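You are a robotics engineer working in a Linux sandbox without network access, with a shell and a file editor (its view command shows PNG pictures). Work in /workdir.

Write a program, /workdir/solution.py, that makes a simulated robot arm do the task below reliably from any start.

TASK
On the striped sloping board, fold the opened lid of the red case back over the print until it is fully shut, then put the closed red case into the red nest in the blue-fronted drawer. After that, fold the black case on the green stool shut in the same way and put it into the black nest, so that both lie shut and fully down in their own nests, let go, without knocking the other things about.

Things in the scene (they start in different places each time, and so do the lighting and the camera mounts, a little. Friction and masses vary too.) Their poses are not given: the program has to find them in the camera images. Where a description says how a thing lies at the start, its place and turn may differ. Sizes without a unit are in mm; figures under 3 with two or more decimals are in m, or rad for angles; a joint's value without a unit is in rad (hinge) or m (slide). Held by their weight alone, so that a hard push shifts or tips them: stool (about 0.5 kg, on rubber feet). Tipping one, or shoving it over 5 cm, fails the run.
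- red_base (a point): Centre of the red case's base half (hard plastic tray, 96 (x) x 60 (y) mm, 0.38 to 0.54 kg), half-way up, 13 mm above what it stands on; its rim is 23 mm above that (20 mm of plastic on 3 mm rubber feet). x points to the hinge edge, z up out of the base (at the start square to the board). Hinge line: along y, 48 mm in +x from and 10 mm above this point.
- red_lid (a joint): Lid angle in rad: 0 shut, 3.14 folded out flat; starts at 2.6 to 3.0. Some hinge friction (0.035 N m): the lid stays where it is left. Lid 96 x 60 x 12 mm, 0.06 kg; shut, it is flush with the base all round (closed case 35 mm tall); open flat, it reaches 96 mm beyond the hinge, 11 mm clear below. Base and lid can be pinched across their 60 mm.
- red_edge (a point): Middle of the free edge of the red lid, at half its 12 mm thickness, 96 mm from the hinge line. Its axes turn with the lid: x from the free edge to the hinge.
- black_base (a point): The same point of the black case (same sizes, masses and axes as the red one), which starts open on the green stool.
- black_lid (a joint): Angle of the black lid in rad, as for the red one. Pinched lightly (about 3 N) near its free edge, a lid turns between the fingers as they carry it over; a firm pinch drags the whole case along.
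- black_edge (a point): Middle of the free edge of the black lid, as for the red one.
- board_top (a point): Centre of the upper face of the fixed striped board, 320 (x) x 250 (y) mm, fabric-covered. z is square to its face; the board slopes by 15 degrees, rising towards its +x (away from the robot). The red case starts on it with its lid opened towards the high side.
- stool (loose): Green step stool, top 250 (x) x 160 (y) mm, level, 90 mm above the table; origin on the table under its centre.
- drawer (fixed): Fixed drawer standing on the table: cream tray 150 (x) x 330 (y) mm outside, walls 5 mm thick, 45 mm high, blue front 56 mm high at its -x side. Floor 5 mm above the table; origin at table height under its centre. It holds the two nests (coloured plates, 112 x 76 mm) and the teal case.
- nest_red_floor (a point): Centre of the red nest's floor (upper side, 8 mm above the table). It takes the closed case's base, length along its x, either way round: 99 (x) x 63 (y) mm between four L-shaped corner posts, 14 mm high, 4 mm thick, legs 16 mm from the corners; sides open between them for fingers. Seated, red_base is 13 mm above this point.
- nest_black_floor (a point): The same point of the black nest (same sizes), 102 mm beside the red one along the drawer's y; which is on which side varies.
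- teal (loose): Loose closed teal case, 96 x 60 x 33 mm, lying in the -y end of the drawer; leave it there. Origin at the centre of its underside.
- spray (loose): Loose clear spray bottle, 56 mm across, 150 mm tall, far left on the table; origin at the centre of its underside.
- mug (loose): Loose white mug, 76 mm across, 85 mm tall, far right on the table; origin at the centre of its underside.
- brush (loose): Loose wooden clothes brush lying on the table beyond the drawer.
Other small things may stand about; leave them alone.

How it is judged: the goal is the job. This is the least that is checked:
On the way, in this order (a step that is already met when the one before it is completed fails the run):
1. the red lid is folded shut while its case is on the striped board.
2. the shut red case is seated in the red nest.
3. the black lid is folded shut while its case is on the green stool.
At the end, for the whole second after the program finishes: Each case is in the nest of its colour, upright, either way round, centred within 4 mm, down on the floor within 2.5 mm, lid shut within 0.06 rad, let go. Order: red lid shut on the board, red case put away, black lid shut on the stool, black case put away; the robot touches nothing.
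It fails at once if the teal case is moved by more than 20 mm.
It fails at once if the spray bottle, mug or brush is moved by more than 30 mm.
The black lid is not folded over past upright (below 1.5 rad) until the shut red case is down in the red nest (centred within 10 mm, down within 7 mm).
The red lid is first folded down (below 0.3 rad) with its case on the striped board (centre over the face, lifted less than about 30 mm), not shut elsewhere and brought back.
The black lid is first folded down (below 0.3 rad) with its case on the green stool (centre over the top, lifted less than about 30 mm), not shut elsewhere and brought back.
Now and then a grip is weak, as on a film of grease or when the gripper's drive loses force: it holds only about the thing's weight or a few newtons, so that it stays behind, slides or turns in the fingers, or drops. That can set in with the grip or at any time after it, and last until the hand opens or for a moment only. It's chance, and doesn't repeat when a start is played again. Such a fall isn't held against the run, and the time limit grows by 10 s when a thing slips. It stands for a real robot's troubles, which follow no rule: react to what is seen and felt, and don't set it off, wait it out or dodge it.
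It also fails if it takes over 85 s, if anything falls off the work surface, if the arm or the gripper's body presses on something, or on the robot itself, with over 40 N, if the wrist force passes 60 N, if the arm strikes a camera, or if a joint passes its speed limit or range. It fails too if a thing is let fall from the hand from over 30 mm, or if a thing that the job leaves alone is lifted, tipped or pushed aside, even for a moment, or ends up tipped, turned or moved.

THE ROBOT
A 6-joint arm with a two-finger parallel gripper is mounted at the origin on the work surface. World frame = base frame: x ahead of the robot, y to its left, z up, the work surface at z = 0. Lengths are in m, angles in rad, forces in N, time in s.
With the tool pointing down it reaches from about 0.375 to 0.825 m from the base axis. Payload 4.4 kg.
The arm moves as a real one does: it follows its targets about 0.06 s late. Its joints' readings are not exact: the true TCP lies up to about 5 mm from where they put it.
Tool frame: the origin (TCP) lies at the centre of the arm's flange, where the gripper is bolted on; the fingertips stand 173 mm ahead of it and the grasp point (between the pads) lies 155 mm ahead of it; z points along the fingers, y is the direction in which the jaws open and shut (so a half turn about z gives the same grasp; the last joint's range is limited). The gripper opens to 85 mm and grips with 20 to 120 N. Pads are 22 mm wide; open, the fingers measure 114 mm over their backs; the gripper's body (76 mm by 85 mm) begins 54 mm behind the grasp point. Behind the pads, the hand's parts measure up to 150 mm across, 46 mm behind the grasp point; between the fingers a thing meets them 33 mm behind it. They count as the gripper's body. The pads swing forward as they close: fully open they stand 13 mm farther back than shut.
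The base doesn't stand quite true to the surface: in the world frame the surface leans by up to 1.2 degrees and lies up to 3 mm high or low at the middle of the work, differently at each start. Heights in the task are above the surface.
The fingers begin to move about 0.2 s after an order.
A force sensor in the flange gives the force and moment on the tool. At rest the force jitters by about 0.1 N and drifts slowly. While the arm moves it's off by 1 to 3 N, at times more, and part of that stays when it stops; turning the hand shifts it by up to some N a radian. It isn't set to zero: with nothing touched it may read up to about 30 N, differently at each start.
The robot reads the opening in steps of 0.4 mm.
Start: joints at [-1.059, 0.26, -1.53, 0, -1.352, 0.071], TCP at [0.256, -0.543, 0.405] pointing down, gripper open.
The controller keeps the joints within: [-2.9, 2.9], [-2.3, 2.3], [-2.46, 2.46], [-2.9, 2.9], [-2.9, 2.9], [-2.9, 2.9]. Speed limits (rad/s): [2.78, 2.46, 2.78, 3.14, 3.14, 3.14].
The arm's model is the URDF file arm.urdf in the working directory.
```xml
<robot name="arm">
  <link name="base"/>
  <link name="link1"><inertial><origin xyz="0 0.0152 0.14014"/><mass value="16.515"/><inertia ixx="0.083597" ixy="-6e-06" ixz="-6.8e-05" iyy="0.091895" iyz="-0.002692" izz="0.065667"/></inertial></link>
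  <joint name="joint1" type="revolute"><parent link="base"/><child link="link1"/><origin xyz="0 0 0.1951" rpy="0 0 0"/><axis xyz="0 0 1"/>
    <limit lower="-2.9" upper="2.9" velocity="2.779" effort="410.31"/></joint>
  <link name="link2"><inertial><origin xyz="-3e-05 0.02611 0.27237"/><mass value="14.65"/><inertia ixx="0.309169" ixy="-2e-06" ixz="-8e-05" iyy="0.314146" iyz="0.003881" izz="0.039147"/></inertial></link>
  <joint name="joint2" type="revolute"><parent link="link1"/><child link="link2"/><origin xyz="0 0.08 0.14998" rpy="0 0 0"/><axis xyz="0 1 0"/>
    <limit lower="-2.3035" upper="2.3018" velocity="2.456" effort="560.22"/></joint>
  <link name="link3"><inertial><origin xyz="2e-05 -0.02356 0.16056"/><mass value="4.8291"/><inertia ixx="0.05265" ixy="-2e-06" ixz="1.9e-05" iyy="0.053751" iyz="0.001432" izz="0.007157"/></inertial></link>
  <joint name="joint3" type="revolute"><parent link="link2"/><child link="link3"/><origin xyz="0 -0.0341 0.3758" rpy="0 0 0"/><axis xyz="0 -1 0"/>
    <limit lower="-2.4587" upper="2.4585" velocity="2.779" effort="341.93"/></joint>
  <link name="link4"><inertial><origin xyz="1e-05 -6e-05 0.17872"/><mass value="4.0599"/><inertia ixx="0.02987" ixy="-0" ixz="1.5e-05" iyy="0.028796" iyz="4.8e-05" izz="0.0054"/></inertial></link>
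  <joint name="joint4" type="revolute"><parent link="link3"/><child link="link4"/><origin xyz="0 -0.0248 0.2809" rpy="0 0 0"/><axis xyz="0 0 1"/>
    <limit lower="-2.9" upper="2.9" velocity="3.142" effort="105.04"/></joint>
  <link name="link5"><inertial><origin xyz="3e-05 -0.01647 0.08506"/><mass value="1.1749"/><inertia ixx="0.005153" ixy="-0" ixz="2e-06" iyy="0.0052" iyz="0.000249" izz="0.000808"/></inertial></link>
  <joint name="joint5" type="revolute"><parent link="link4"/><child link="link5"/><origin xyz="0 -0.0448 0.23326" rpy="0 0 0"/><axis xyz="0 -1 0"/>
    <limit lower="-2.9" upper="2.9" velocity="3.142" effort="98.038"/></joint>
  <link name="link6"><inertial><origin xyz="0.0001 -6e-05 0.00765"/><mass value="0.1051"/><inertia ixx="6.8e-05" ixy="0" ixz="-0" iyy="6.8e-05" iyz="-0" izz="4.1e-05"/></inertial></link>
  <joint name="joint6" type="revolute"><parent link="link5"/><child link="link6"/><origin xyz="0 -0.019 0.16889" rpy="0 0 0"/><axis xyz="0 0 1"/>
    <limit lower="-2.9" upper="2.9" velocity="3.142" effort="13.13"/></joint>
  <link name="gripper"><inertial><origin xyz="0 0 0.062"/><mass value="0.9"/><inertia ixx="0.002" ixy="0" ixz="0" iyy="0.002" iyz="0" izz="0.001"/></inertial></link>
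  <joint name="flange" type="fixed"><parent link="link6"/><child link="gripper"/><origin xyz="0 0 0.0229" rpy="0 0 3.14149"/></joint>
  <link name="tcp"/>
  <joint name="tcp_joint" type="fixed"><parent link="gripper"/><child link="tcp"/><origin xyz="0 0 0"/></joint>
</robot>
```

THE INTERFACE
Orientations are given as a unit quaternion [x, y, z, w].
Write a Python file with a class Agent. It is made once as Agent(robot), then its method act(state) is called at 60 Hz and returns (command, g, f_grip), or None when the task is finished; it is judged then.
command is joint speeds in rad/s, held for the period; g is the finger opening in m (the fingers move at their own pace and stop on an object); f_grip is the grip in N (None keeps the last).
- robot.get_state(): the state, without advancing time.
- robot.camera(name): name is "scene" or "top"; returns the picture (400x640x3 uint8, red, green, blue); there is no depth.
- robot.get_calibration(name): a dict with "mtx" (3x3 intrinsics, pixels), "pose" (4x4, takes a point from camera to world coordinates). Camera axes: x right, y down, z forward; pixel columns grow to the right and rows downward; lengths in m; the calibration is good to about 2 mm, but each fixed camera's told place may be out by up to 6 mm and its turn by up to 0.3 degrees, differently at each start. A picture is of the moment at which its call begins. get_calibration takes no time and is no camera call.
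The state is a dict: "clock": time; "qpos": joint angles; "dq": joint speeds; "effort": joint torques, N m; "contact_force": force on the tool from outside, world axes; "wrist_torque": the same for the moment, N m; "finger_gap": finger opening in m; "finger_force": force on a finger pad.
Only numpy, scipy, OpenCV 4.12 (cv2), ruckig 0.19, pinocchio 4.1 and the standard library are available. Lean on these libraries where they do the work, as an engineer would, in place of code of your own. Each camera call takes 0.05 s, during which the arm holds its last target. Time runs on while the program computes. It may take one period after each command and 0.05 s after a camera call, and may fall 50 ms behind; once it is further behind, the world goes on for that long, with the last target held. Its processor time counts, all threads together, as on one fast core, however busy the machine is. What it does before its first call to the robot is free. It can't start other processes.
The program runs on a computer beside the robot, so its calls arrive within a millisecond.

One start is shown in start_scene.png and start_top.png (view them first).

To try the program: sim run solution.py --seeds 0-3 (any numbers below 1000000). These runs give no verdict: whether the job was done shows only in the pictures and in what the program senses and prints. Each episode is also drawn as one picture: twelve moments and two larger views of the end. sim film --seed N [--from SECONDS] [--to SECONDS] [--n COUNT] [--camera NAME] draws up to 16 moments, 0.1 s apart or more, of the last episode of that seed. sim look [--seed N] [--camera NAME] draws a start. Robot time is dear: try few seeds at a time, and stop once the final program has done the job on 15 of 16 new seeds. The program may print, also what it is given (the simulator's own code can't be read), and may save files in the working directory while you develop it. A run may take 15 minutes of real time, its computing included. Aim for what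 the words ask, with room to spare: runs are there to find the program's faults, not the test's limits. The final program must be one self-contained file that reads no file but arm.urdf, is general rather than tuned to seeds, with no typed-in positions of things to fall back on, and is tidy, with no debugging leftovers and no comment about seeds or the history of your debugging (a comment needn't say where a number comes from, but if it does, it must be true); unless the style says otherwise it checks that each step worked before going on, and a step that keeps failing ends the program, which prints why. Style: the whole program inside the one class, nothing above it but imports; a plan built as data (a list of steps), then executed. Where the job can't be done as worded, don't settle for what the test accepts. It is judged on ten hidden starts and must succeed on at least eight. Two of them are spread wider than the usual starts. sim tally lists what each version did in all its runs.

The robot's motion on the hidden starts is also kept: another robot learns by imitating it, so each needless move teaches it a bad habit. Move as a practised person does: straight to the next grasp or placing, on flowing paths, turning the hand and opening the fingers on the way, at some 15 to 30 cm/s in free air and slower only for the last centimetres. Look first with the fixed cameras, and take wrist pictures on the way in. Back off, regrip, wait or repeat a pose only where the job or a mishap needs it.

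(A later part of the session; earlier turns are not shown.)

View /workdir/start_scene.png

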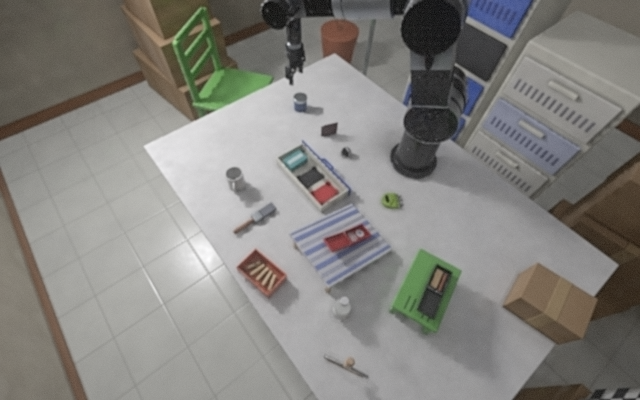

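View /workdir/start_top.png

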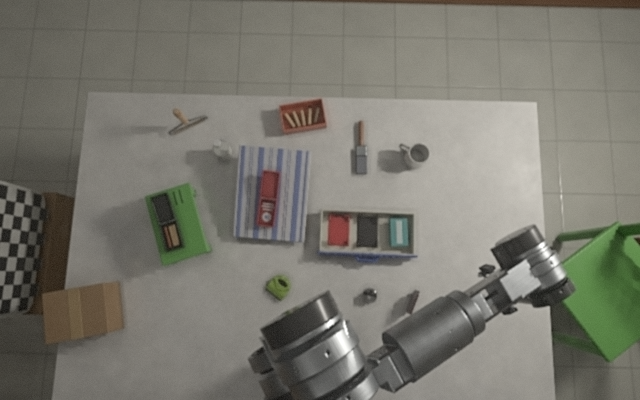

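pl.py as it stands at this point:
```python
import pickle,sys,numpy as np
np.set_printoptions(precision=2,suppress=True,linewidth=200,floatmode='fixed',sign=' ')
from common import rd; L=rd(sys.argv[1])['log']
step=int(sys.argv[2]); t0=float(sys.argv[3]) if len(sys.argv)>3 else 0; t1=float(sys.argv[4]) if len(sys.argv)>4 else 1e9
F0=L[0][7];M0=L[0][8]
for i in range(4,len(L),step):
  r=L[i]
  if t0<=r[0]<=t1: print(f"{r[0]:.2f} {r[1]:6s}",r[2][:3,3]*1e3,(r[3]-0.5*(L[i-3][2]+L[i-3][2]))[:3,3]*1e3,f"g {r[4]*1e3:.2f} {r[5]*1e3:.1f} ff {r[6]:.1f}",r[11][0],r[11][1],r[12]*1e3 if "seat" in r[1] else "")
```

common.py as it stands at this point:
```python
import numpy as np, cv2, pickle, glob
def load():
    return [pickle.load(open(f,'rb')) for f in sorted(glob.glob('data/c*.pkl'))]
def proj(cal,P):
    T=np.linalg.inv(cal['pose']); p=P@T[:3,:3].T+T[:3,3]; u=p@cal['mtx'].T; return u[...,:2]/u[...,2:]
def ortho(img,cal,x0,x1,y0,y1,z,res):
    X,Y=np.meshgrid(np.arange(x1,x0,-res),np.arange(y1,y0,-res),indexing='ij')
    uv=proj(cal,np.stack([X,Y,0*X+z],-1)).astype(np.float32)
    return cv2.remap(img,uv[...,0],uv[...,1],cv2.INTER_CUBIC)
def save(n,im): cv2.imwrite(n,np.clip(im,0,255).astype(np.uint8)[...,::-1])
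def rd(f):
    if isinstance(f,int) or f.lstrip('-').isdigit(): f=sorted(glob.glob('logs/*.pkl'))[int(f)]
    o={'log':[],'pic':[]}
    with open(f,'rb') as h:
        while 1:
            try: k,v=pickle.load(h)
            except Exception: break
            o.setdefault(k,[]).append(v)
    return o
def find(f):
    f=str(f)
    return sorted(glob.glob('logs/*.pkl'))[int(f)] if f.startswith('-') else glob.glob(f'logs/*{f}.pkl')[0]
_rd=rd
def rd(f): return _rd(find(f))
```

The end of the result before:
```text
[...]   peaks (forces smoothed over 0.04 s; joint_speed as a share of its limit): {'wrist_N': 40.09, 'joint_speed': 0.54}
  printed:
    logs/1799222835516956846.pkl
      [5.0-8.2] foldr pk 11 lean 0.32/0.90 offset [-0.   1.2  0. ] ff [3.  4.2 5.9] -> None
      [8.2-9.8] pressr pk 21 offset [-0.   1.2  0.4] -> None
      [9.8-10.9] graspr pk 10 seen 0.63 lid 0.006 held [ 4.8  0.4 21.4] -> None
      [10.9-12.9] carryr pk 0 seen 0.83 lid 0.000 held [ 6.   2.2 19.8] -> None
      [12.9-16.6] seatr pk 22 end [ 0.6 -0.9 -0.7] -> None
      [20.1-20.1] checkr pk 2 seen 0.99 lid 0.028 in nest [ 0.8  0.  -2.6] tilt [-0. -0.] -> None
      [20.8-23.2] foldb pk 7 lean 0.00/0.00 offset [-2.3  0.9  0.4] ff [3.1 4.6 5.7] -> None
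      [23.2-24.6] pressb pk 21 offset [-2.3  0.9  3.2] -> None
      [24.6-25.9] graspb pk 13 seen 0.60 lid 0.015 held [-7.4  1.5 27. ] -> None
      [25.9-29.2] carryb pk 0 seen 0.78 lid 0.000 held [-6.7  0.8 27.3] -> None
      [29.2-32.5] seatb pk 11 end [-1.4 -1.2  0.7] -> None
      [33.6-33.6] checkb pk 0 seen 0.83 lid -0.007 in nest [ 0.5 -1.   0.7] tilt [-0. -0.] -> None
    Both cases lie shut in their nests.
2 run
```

```bash
cd /workdir && python pl.py 054805 3 24.0 25.8; echo; python pl.py 054805 4 33.5 35.2;  echo; python pl.py 956846 3 23.0 26; python - <<'E'
from common import *
for f in('054805','956846'):
  L=rd(f)['log']; F0=np.mean([r[7] for r in L[:5]],0)
  F=np.array([np.linalg.norm(r[7]-F0) for r in L]); tags=[r[1] for r in L]
  print(f,{t:(round(F[[x==t for x in tags]].max()),round(L[int(np.argmax(F*[x==t for x in tags]))][0],1)) for t in dict.fromkeys(tags)})
E
```

```text
24.02 foldb  [ 500.67  350.62  146.70] [ 0.49  0.02  2.20] g 59.90 60.0 ff 4.0 [ 6.06 -0.17  5.71] [-0.09 -0.88  0.07] 
24.07 foldb  [ 501.54  351.14  144.62] [ 0.62  0.07  1.85] g 71.00 60.0 ff 5.3 [ 5.93  1.06  5.51] [ 0.21 -0.65  0.01] 
24.12 foldb  [ 502.02  351.42  143.44] [ 0.67  0.11  1.43] g 71.00 60.0 ff 6.2 [ 3.91  1.53  2.80] [ 0.33 -0.50 -0.07] 
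24.18 foldb  [ 502.20  351.53  142.97] [ 0.84  0.27  1.06] g 71.00 60.0 ff 6.5 [ 4.49  1.02  3.12] [ 0.22 -0.54 -0.06] 
24.23 foldb  [ 502.25  351.56  142.84] [ 0.97  0.41  0.86] g 71.00 60.0 ff 6.4 [ 3.24  0.37  1.98] [ 0.07 -0.39 -0.06] 
24.27 pressb [ 502.25  351.56  143.06] [ 0.93  0.40  0.92] g 71.00 61.5 ff 0.4 [ 0.00  0.00  0.00] [ 0.00  0.00  0.00] 
24.32 pressb [ 502.24  351.56  144.13] [ 0.95  0.43  0.74] g 71.00 68.1 ff 0.0 [ 0.00  0.00  0.00] [ 0.00  0.00  0.00] 
24.38 pressb [ 502.22  351.54  146.74] [ 0.88  0.38 -0.22] g 71.00 70.8 ff 0.0 [ 0.00  0.00  0.00] [ 0.00  0.00  0.00] 
24.43 pressb [ 502.13  351.49  151.11] [ 0.16 -0.22 -1.39] g 71.00 70.8 ff 0.0 [ 0.00  0.00  0.00] [ 0.00  0.00  0.00] 
24.48 pressb [ 501.85  351.32  157.17] [-0.25 -0.54 -2.25] g 44.00 70.8 ff 0.0 [ 0.00  0.00  0.00] [ 0.00  0.00  0.00] 
24.52 pressb [ 501.22  350.95  164.06] [-0.03 -0.45 -2.61] g 44.00 70.8 ff 0.0 [ 0.00  0.00  0.00] [ 0.00  0.00  0.00] 
24.57 pressb [ 500.11  350.28  170.21] [ 0.51 -0.15 -2.32] g 44.00 70.8 ff 0.0 [ 0.00  0.00  0.00] [ 0.00  0.00  0.00] 
24.62 pressb [ 498.54  349.36  174.48] [ 1.20  0.18 -1.25] g 44.00 70.8 ff 0.0 [ 0.00  0.00  0.00] [ 0.00  0.00  0.00] 
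24.68 pressb [ 496.50  348.14  176.68] [ 1.83  0.58  0.25] g 44.00 69.7 ff 0.0 [ 0.00  0.00  0.00] [ 0.00  0.00  0.00] 
24.73 pressb [ 493.97  346.64  176.69] [ 2.56  1.35  1.98] g 44.00 62.7 ff 0.7 [ 0.00  0.00  0.00] [ 0.00  0.00  0.00] 
24.77 pressb [ 491.27  345.03  175.00] [ 2.75  1.67  3.07] g 44.00 59.2 ff 21.0 [ 0.00  0.00  0.00] [ 0.00  0.00  0.00] 
24.82 pressb [ 488.92  343.63  171.36] [ 2.12  1.33  3.35] g 44.00 59.2 ff 21.0 [ 0.00  0.00  0.00] [ 0.00  0.00  0.00] 
24.88 pressb [ 487.42  342.74  165.88] [ 1.96  1.32  3.52] g 44.00 59.2 ff 21.3 [ 0.00  0.00  0.00] [ 0.00  0.00  0.00] 
24.93 pressb [ 486.84  342.39  159.82] [ 1.31  0.82  3.93] g 44.00 59.2 ff 21.4 [ 0.00  0.00  0.00] [ 0.00  0.00  0.00] 
24.98 pressb [ 486.78  342.36  154.79] [ 0.98  0.43  4.85] g 44.00 59.2 ff 21.7 [ 0.00  0.00  0.00] [ 0.00  0.00  0.00] 
25.02 pressb [ 486.78  342.36  151.49] [ 1.04  0.47  5.52] g 44.00 59.2 ff 22.3 [ 0.04  0.13 -0.73] [-0.06 -0.04  0.02] 
25.07 pressb [ 486.78  342.36  149.64] [ 1.44  0.79  5.93] g 44.00 59.2 ff 22.6 [-0.36 -0.14 -0.79] [-0.07 -0.04  0.03] 
25.12 pressb [ 486.78  342.36  148.53] [ 1.79  1.10  6.01] g 44.00 59.2 ff 22.8 [ 0.41 -0.77 -0.60] [-0.23 -0.07  0.01] 
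25.18 pressb [ 486.78  342.36  147.53] [ 1.89  1.17  5.88] g 44.00 59.2 ff 22.9 [ 0.49 -0.24 -0.58] [-0.14 -0.11  0.02] 
25.23 pressb [ 486.78  342.36  146.53] [ 1.75  1.05  5.58] g 44.00 59.2 ff 23.1 [ 0.67  0.26 -0.11] [-0.07 -0.07  0.03] 
25.27 pressb [ 486.78  342.36  145.53] [ 1.44  0.83  5.17] g 44.00 59.2 ff 23.1 [ 0.26  0.11 -0.00] [-0.09 -0.01  0.03] 
25.32 pressb [ 486.78  342.36  144.53] [ 1.22  0.63  4.78] g 44.00 59.2 ff 23.2 [ 0.18  0.17 -0.37] [-0.10 -0.01  0.04] 
25.38 pressb [ 486.78  342.36  143.53] [ 1.19  0.59  4.35] g 44.00 59.2 ff 23.4 [ 0.58 -0.07 -0.18] [-0.11 -0.04  0.05] 
25.43 pressb [ 486.78  342.36  142.53] [ 1.15  0.59  3.87] g 44.00 59.2 ff 23.5 [ 0.56 -0.32 -0.48] [-0.11 -0.05  0.06] 
25.48 pressb [ 486.78  342.36  141.53] [ 1.05  0.48  3.27] g 44.00 59.2 ff 23.6 [ 0.32 -0.23 -0.61] [-0.12 -0.02  0.05] 
25.52 pressb [ 486.78  342.36  140.53] [ 0.87  0.33  2.59] g 44.00 59.2 ff 23.7 [ 0.18 -0.15 -0.57] [-0.15 -0.00  0.05] 
25.57 pressb [ 486.78  342.36  139.53] [ 0.71  0.21  1.97] g 44.00 59.2 ff 23.8 [ 0.00 -0.36 -0.71] [-0.14  0.02  0.04] 
25.62 pressb [ 486.78  342.36  138.53] [ 0.59  0.11  1.48] g 44.00 59.2 ff 24.7 [ 0.47 -0.17  2.73] [-0.08 -0.03  0.04] 
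25.68 pressb [ 487.14  342.44  141.59] [ 0.69  0.14  1.60] g 44.00 59.2 ff 26.6 [ 0.30 -0.09 22.71] [-0.14 -0.04  0.05] 
25.73 take_stockb [ 487.39  342.49  143.64] [ 0.35  0.13 -0.86] g 69.00 59.2 ff 24.8 [-3.45 -3.24 10.27] [-0.76  0.65  0.07] 
25.77 take_stockb [ 487.39  342.49  143.64] [-0.36 -0.29 -1.41] g 69.00 59.2 ff 24.0 [-1.45 -1.05 -3.59] [-0.24  0.11  0.06] 

33.55 graspb [ 460.75  328.62  130.65] [ 0.51  0.17  1.01] g 85.00 85.1 ff 0.0 [ 0.27 -0.09 -0.16] [ 0.00  0.01 -0.01] 
33.62 graspb [ 460.69  328.58  129.32] [ 0.52  0.21  1.05] g 85.00 85.1 ff 0.0 [-0.11 -0.18  0.11] [ 0.00  0.00  0.00] 
33.68 graspb [ 460.65  328.55  127.98] [ 0.49  0.16  0.99] g 85.00 85.1 ff 0.0 [-0.26 -0.15  0.07] [-0.00  0.00  0.01] 
33.75 graspb [ 460.61  328.53  126.65] [ 0.48  0.16  0.94] g 85.00 85.1 ff 0.0 [-0.03 -0.05  0.01] [-0.00  0.01  0.00] 
33.82 graspb [ 460.58  328.51  125.32] [ 0.46  0.15  0.90] g 85.00 85.1 ff 0.0 [-0.28 -0.30  0.22] [-0.01  0.01 -0.01] 
33.88 graspb [ 460.56  328.50  123.99] [ 0.46  0.17  0.88] g 85.00 85.1 ff 0.0 [-0.29 -0.29  0.27] [ 0.01  0.01  0.00] 
33.95 graspb [ 460.54  328.49  122.65] [ 0.45  0.15  0.87] g 85.00 85.1 ff 0.0 [ 0.01 -0.08 -0.22] [-0.01  0.01  0.01] 
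34.02 graspb [ 460.53  328.48  121.32] [ 0.47  0.16  0.88] g 85.00 85.1 ff 0.0 [-0.19  0.01 -0.10] [ 0.01 -0.00  0.00] 
34.08 graspb [ 460.53  328.48  120.15] [ 0.46  0.14  0.88] g 85.00 85.1 ff 0.0 [ 0.01 -0.01  0.13] [ 0.01  0.01  0.00] 
34.15 graspb [ 460.53  328.48  119.68] [ 0.43  0.13  0.75] g 85.00 85.1 ff 0.0 [-0.32  0.01  0.41] [ 0.03  0.01 -0.00] 
34.22 pinchb [ 460.53  328.48  119.66] [ 0.40  0.11  0.54] g 82.00 85.1 ff 0.0 [-0.25 -0.08  0.09] [ 0.01  0.00  0.00] 
34.28 pinchb [ 460.53  328.48  119.66] [ 0.44  0.14  0.51] g 78.00 85.1 ff 0.0 [-0.01 -0.11  0.09] [ 0.01  0.01  0.01] 
34.35 pinchb [ 460.53  328.48  119.66] [ 0.45  0.14  0.50] g 74.00 85.1 ff 0.0 [-0.00  0.13  0.06] [-0.01 -0.00 -0.01] 
34.42 pinchb [ 460.53  328.48  119.66] [ 0.44  0.14  0.50] g 70.00 83.6 ff 0.0 [ 0.01  0.12 -0.04] [-0.01 -0.01 -0.01] 
34.48 pinchb [ 460.53  328.48  119.66] [ 0.45  0.12  0.48] g 66.00 79.3 ff 0.0 [-0.14  0.22 -0.38] [-0.02 -0.02 -0.00] 
34.55 pinchb [ 460.53  328.48  119.66] [ 0.44  0.13  0.50] g 62.00 75.5 ff 0.0 [ 0.03 -0.06 -0.13] [-0.00 -0.00 -0.01] 
34.62 pinchb [ 460.53  328.48  119.66] [ 0.44  0.13  0.49] g 59.90 71.6 ff 0.0 [ 0.08  0.17 -0.02] [-0.00 -0.01  0.01] 
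34.68 pinchb [ 460.53  328.48  119.66] [ 0.44  0.13  0.49] g 59.90 67.3 ff 0.0 [-0.07 -0.02 -0.00] [-0.01  0.00 -0.01] 
34.75 pinchb [ 460.83  327.98  119.66] [ 0.51  0.09  0.53] g 59.90 63.5 ff 2.9 [ 1.49 -2.38  2.36] [-0.47 -0.32 -0.01] 
34.82 pinchb [ 461.44  327.00  119.66] [-0.05  0.98  0.52] g 44.00 60.0 ff 5.3 [ 0.39 -1.46  5.16] [-0.27 -0.14 -0.07] 
34.88 pinchb [ 461.44  327.00  119.66] [-0.10  1.13  0.54] g 44.00 60.0 ff 8.1 [-4.32  4.98  8.45] [ 1.04  0.85 -0.09] 
34.95 pinchb [ 461.44  327.00  119.66] [-0.09  1.12  0.53] g 44.00 60.0 ff 8.1 [-4.48  5.09  8.65] [ 1.03  0.87 -0.08] 
35.02 pinchb [ 461.44  327.00  119.66] [-0.04  1.17  0.66] g 44.00 59.2 ff 56.7 [-7.24  4.75 20.54] [ 0.99  1.43 -0.14] 
35.08 pinchb [ 461.44  327.00  119.66] [-0.03  1.17  0.73] g 44.00 58.8 ff 67.9 [-10.19   3.88  30.99] [ 0.87  1.99 -0.15] 

23.00 foldb  [ 507.65  354.65  146.60] [ 0.13 -0.30  1.54] g 59.90 60.0 ff 4.8 [ 1.75  4.68  3.06] [ 0.64 -0.16 -0.00] 
23.05 foldb  [ 507.54  355.66  144.53] [ 0.11 -0.19  1.21] g 71.00 60.0 ff 4.8 [ 1.17  4.49  2.93] [ 0.67 -0.14 -0.02] 
23.10 foldb  [ 507.49  356.20  143.34] [ 0.17 -0.09  1.06] g 71.00 60.0 ff 5.0 [ 0.85  4.02  3.03] [ 0.58 -0.03 -0.02] 
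23.15 foldb  [ 507.46  356.41  142.87] [ 0.27 -0.01  1.16] g 71.00 60.0 ff 5.2 [ 0.31  3.14  2.64] [ 0.42  0.15  0.01] 
23.20 foldb  [ 507.46  356.47  142.73] [ 0.35  0.04  1.37] g 71.00 60.0 ff 5.2 [-0.66  1.59  1.87] [ 0.16  0.33 -0.00] 
23.25 pressb [ 507.46  356.47  142.95] [ 0.39  0.05  1.50] g 71.00 61.5 ff 0.0 [ 0.00  0.00  0.00] [ 0.00  0.00  0.00] 
23.30 pressb [ 507.45  356.47  144.02] [ 0.37  0.06  1.27] g 71.00 68.1 ff 0.0 [ 0.00  0.00  0.00] [ 0.00  0.00  0.00] 
23.35 pressb [ 507.45  356.44  146.63] [ 0.41  0.07  0.25] g 71.00 70.8 ff 0.0 [ 0.00  0.00  0.00] [ 0.00  0.00  0.00] 
23.40 pressb [ 507.45  356.33  151.00] [ 0.11 -0.12 -1.13] g 71.00 70.8 ff 0.0 [ 0.00  0.00  0.00] [ 0.00  0.00  0.00] 
23.45 pressb [ 507.48  356.01  157.07] [-0.33 -0.37 -2.26] g 44.00 70.8 ff 0.0 [ 0.00  0.00  0.00] [ 0.00  0.00  0.00] 
23.50 pressb [ 507.54  355.26  164.00] [-0.36 -0.07 -2.90] g 44.00 70.8 ff 0.0 [ 0.00  0.00  0.00] [ 0.00  0.00  0.00] 
23.55 pressb [ 507.67  353.95  170.24] [-0.25  0.68 -2.78] g 44.00 70.8 ff 0.0 [ 0.00  0.00  0.00] [ 0.00  0.00  0.00] 
23.60 pressb [ 507.86  352.10  174.60] [ 0.08  1.34 -1.79] g 44.00 70.8 ff 0.0 [ 0.00  0.00  0.00] [ 0.00  0.00  0.00] 
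23.65 pressb [ 508.12  349.69  176.90] [ 0.40  1.81 -0.35] g 44.00 69.7 ff 0.0 [ 0.00  0.00  0.00] [ 0.00  0.00  0.00] 
23.70 pressb [ 508.44  346.73  177.02] [ 0.77  2.16  1.18] g 44.00 62.7 ff 0.0 [ 0.00  0.00  0.00] [ 0.00  0.00  0.00] 
23.75 pressb [ 508.79  343.58  175.47] [ 1.39  2.74  2.75] g 44.00 57.7 ff 21.2 [ 0.00  0.00  0.00] [ 0.00  0.00  0.00] 
23.80 pressb [ 509.09  340.85  171.98] [ 0.93  2.46  3.44] g 44.00 57.3 ff 20.6 [ 0.00  0.00  0.00] [ 0.00  0.00  0.00] 
23.85 pressb [ 509.29  339.11  166.64] [ 0.85  2.22  3.66] g 44.00 57.3 ff 20.6 [ 0.00  0.00  0.00] [ 0.00  0.00  0.00] 
23.90 pressb [ 509.38  338.42  160.63] [ 0.68  1.69  4.00] g 44.00 57.3 ff 21.1 [ 0.00  0.00  0.00] [ 0.00  0.00  0.00] 
23.95 pressb [ 509.40  338.35  155.58] [ 0.31  0.97  3.81] g 44.00 57.3 ff 21.7 [ 0.00  0.00  0.00] [ 0.00  0.00  0.00] 
24.00 pressb [ 509.41  338.35  152.25] [-0.04  0.48  2.87] g 44.00 57.3 ff 22.2 [-0.29  0.04 -0.37] [-0.02  0.01 -0.01] 
24.05 pressb [ 509.41  338.35  150.39] [-0.22  0.29  1.58] g 44.00 57.3 ff 21.6 [ 0.04  0.47 -0.81] [-0.02  0.06 -0.03] 
24.10 pressb [ 509.41  338.35  149.26] [-0.26  0.25  0.55] g 44.00 57.3 ff 20.7 [-0.68  0.34 -0.50] [-0.05  0.17 -0.03] 
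24.15 pressb [ 509.41  338.35  148.26] [-0.16  0.28  0.13] g 44.00 56.9 ff 20.7 [-1.32  0.08 -0.44] [-0.10  0.32 -0.05] 
24.20 pressb [ 509.42  338.35  147.26] [-0.05  0.32  0.21] g 44.00 56.9 ff 20.7 [-2.26 -0.27 -0.46] [-0.22  0.45 -0.07] 
24.25 pressb [ 509.42  338.35  146.26] [ 0.04  0.35  0.44] g 44.00 56.9 ff 20.7 [-2.21 -0.04 -0.66] [-0.22  0.49 -0.08] 
24.30 pressb [ 509.42  338.35  145.26] [ 0.13  0.36  0.72] g 44.00 56.5 ff 20.7 [-1.94 -0.26 -0.40] [-0.25  0.49 -0.10] 
24.35 pressb [ 509.42  338.35  144.27] [ 0.16  0.38  0.96] g 44.00 56.5 ff 20.7 [-2.25 -0.19 -0.56] [-0.22  0.49 -0.10] 
24.40 pressb [ 509.43  338.35  143.27] [ 0.17  0.40  1.14] g 44.00 56.5 ff 20.7 [-2.22 -0.09 -0.58] [-0.22  0.47 -0.09] 
24.45 pressb [ 509.43  338.35  142.27] [ 0.13  0.38  1.24] g 44.00 55.7 ff 4.4 [-4.50 -1.12 -0.37] [-0.42  1.08 -0.08] 
24.50 pressb [ 509.43  338.35  141.27] [-0.03  0.22  1.16] g 44.00 48.0 ff 2.1 [-2.71 -3.14 -2.70] [-0.64  0.60 -0.10] 
24.55 pressb [ 509.45  338.41  141.56] [ 0.09  0.31  1.14] g 44.00 44.5 ff 16.9 [-3.01 -3.36 11.16] [-0.64  0.28 -0.12] 
24.60 pressb [ 509.50  338.60  144.44] [ 0.19  0.30  0.53] g 44.00 44.5 ff 18.9 [-3.64 -3.31 20.10] [-0.64  0.24 -0.10] 
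24.65 graspb [ 509.52  338.66  145.40] [ 0.04  0.09 -1.47] g 71.00 44.1 ff 5.9 [-3.53 -4.92  5.32] [-0.97  0.64 -0.10] 
24.80 graspb [ 509.52  338.66  145.40] [-1.20 -0.95 -1.48] g 71.00 44.1 ff 0.0 [ 0.00 -4.13 -3.62] [-0.78  0.08 -0.04] 
24.85 graspb [ 509.52  338.66  145.40] [-1.12 -0.90 -0.82] g 71.00 45.3 ff 0.0 [-0.27 -4.05 -3.51] [-0.79  0.11 -0.05] 
24.90 graspb [ 509.52  338.66  145.40] [-0.17 -0.09  0.58] g 71.00 52.2 ff 0.0 [ 0.37 -3.99 -3.10] [-0.78  0.08 -0.05] 
24.95 graspb [ 509.52  338.66  145.40] [ 0.72  0.91  2.07] g 71.00 59.6 ff 0.0 [ 0.11 -3.78 -3.32] [-0.75  0.07 -0.04] 
25.00 graspb [ 509.53  338.59  145.40] [ 1.19  1.63  3.20] g 71.00 67.0 ff 0.0 [ 0.00  0.00  0.00] [ 0.00  0.00  0.00] 
25.05 graspb [ 509.60  337.90  145.40] [ 1.28  1.89  3.73] g 71.00 70.8 ff 0.0 [ 0.00  0.00  0.00] [ 0.00  0.00  0.00] 
25.10 graspb [ 509.83  335.86  145.32] [ 1.31  2.62  4.23] g 71.00 70.8 ff 0.0 [ 0.00  0.00  0.00] [ 0.00  0.00  0.00] 
25.15 graspb [ 510.23  332.11  144.92] [ 1.06  3.30  4.10] g 71.00 70.8 ff 0.0 [ 0.00  0.00  0.00] [ 0.00  0.00  0.00] 
25.20 graspb [ 510.80  326.91  143.65] [ 1.05  3.73  3.33] g 71.00 70.8 ff 0.0 [ 0.00  0.00  0.00] [ 0.00  0.00  0.00] 
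25.25 graspb [ 511.41  321.37  140.96] [ 0.47  3.34  2.40] g 71.00 70.8 ff 0.0 [ 0.00  0.00  0.00] [ 0.00  0.00  0.00] 
25.30 graspb [ 511.93  316.64  136.74] [-0.12  2.46  1.91] g 71.00 70.8 ff 0.0 [ 0.00  0.00  0.00] [ 0.00  0.00  0.00] 
25.35 graspb [ 512.33  313.09  131.09] [-0.40  1.57  1.83] g 71.00 70.8 ff 0.0 [ 0.00  0.00  0.00] [ 0.00  0.00  0.00] 
25.40 graspb [ 512.58  310.91  124.71] [ 0.35  1.61  2.91] g 71.00 71.2 ff 15.1 [ 0.00  0.00  0.00] [ 0.00  0.00  0.00] 
25.45 graspb [ 512.70  309.93  119.01] [ 1.33  2.02  4.26] g 71.00 70.8 ff 0.0 [ 0.00  0.00  0.00] [ 0.00  0.00  0.00] 
25.50 graspb [ 512.75  309.61  114.93] [ 0.99  1.35  4.96] g 44.00 70.8 ff 0.0 [ 0.00  0.00  0.00] [ 0.00  0.00  0.00] 
25.55 graspb [ 512.76  309.54  112.58] [ 1.06  1.11  4.60] g 44.00 70.8 ff 0.0 [ 0.00  0.00  0.00] [ 0.00  0.00  0.00] 
25.60 graspb [ 512.76  309.53  111.70] [ 0.91  0.85  3.71] g 44.00 70.8 ff 0.0 [ 0.00  0.00  0.00] [ 0.00  0.00  0.00] 
25.65 graspb [ 512.76  309.53  111.57] [ 0.66  0.56  2.76] g 44.00 70.8 ff 0.0 [ 0.00  0.00  0.00] [ 0.00  0.00  0.00] 
25.70 graspb [ 512.76  309.53  111.57] [ 0.50  0.41  2.10] g 44.00 70.8 ff 0.0 [ 0.00  0.00  0.00] [ 0.00  0.00  0.00] 
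25.75 graspb [ 512.76  309.53  111.57] [ 0.78  0.52  1.84] g 44.00 65.4 ff 2.4 [ 0.00  0.00  0.00] [ 0.00  0.00  0.00] 
25.80 graspb [ 512.76  309.53  111.57] [ 1.16  0.50  1.91] g 44.00 59.2 ff 67.8 [ 0.00  0.00  0.00] [ 0.00  0.00  0.00] 
25.85 graspb [ 512.76  309.53  111.57] [ 1.16  0.47  1.87] g 44.00 59.2 ff 65.8 [ 0.00  0.00  0.00] [ 0.00  0.00  0.00] 
25.90 carryb [ 512.76  309.53  111.57] [ 1.18  0.48  1.88] g 44.00 59.2 ff 65.9 [ 0.00  0.00  0.00] [ 0.00  0.00  0.00] 
054805 {'reachr': (3, 3.6), 'pinchr': (3, 5.0), 'foldr': (15, 6.6), 'pressr': (15, 9.8), 'graspr': (41, 11.0), 'carryr': (39, 11.2), 'seatr': (18, 16.8), 'reachb': (4, 20.1), 'checkr': (3, 21.1), 'pinchb': (38, 35.0), 'foldb': (11, 23.2), 'pressb': (30, 25.7), 'take_stockb': (11, 25.7), 'graspb': (8, 31.8), 'carryb': (30, 35.1), 'seatb': (9, 40.6), 'checkb': (2, 42.0)}
956846 {'reachr': (6, 3.9), 'pinchr': (6, 4.9), 'foldr': (11, 6.4), 'pressr': (23, 9.7), 'graspr': (39, 10.9), 'carryr': (37, 10.9), 'seatr': (20, 16.3), 'reachb': (10, 19.2), 'checkr': (8, 20.1), 'pinchb': (8, 20.4), 'foldb': (13, 23.0), 'pressb': (26, 24.6), 'graspb': (50, 25.4), 'carryb': (41, 26.0), 'seatb': (13, 31.6), 'checkb': (5, 33.6)}
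```

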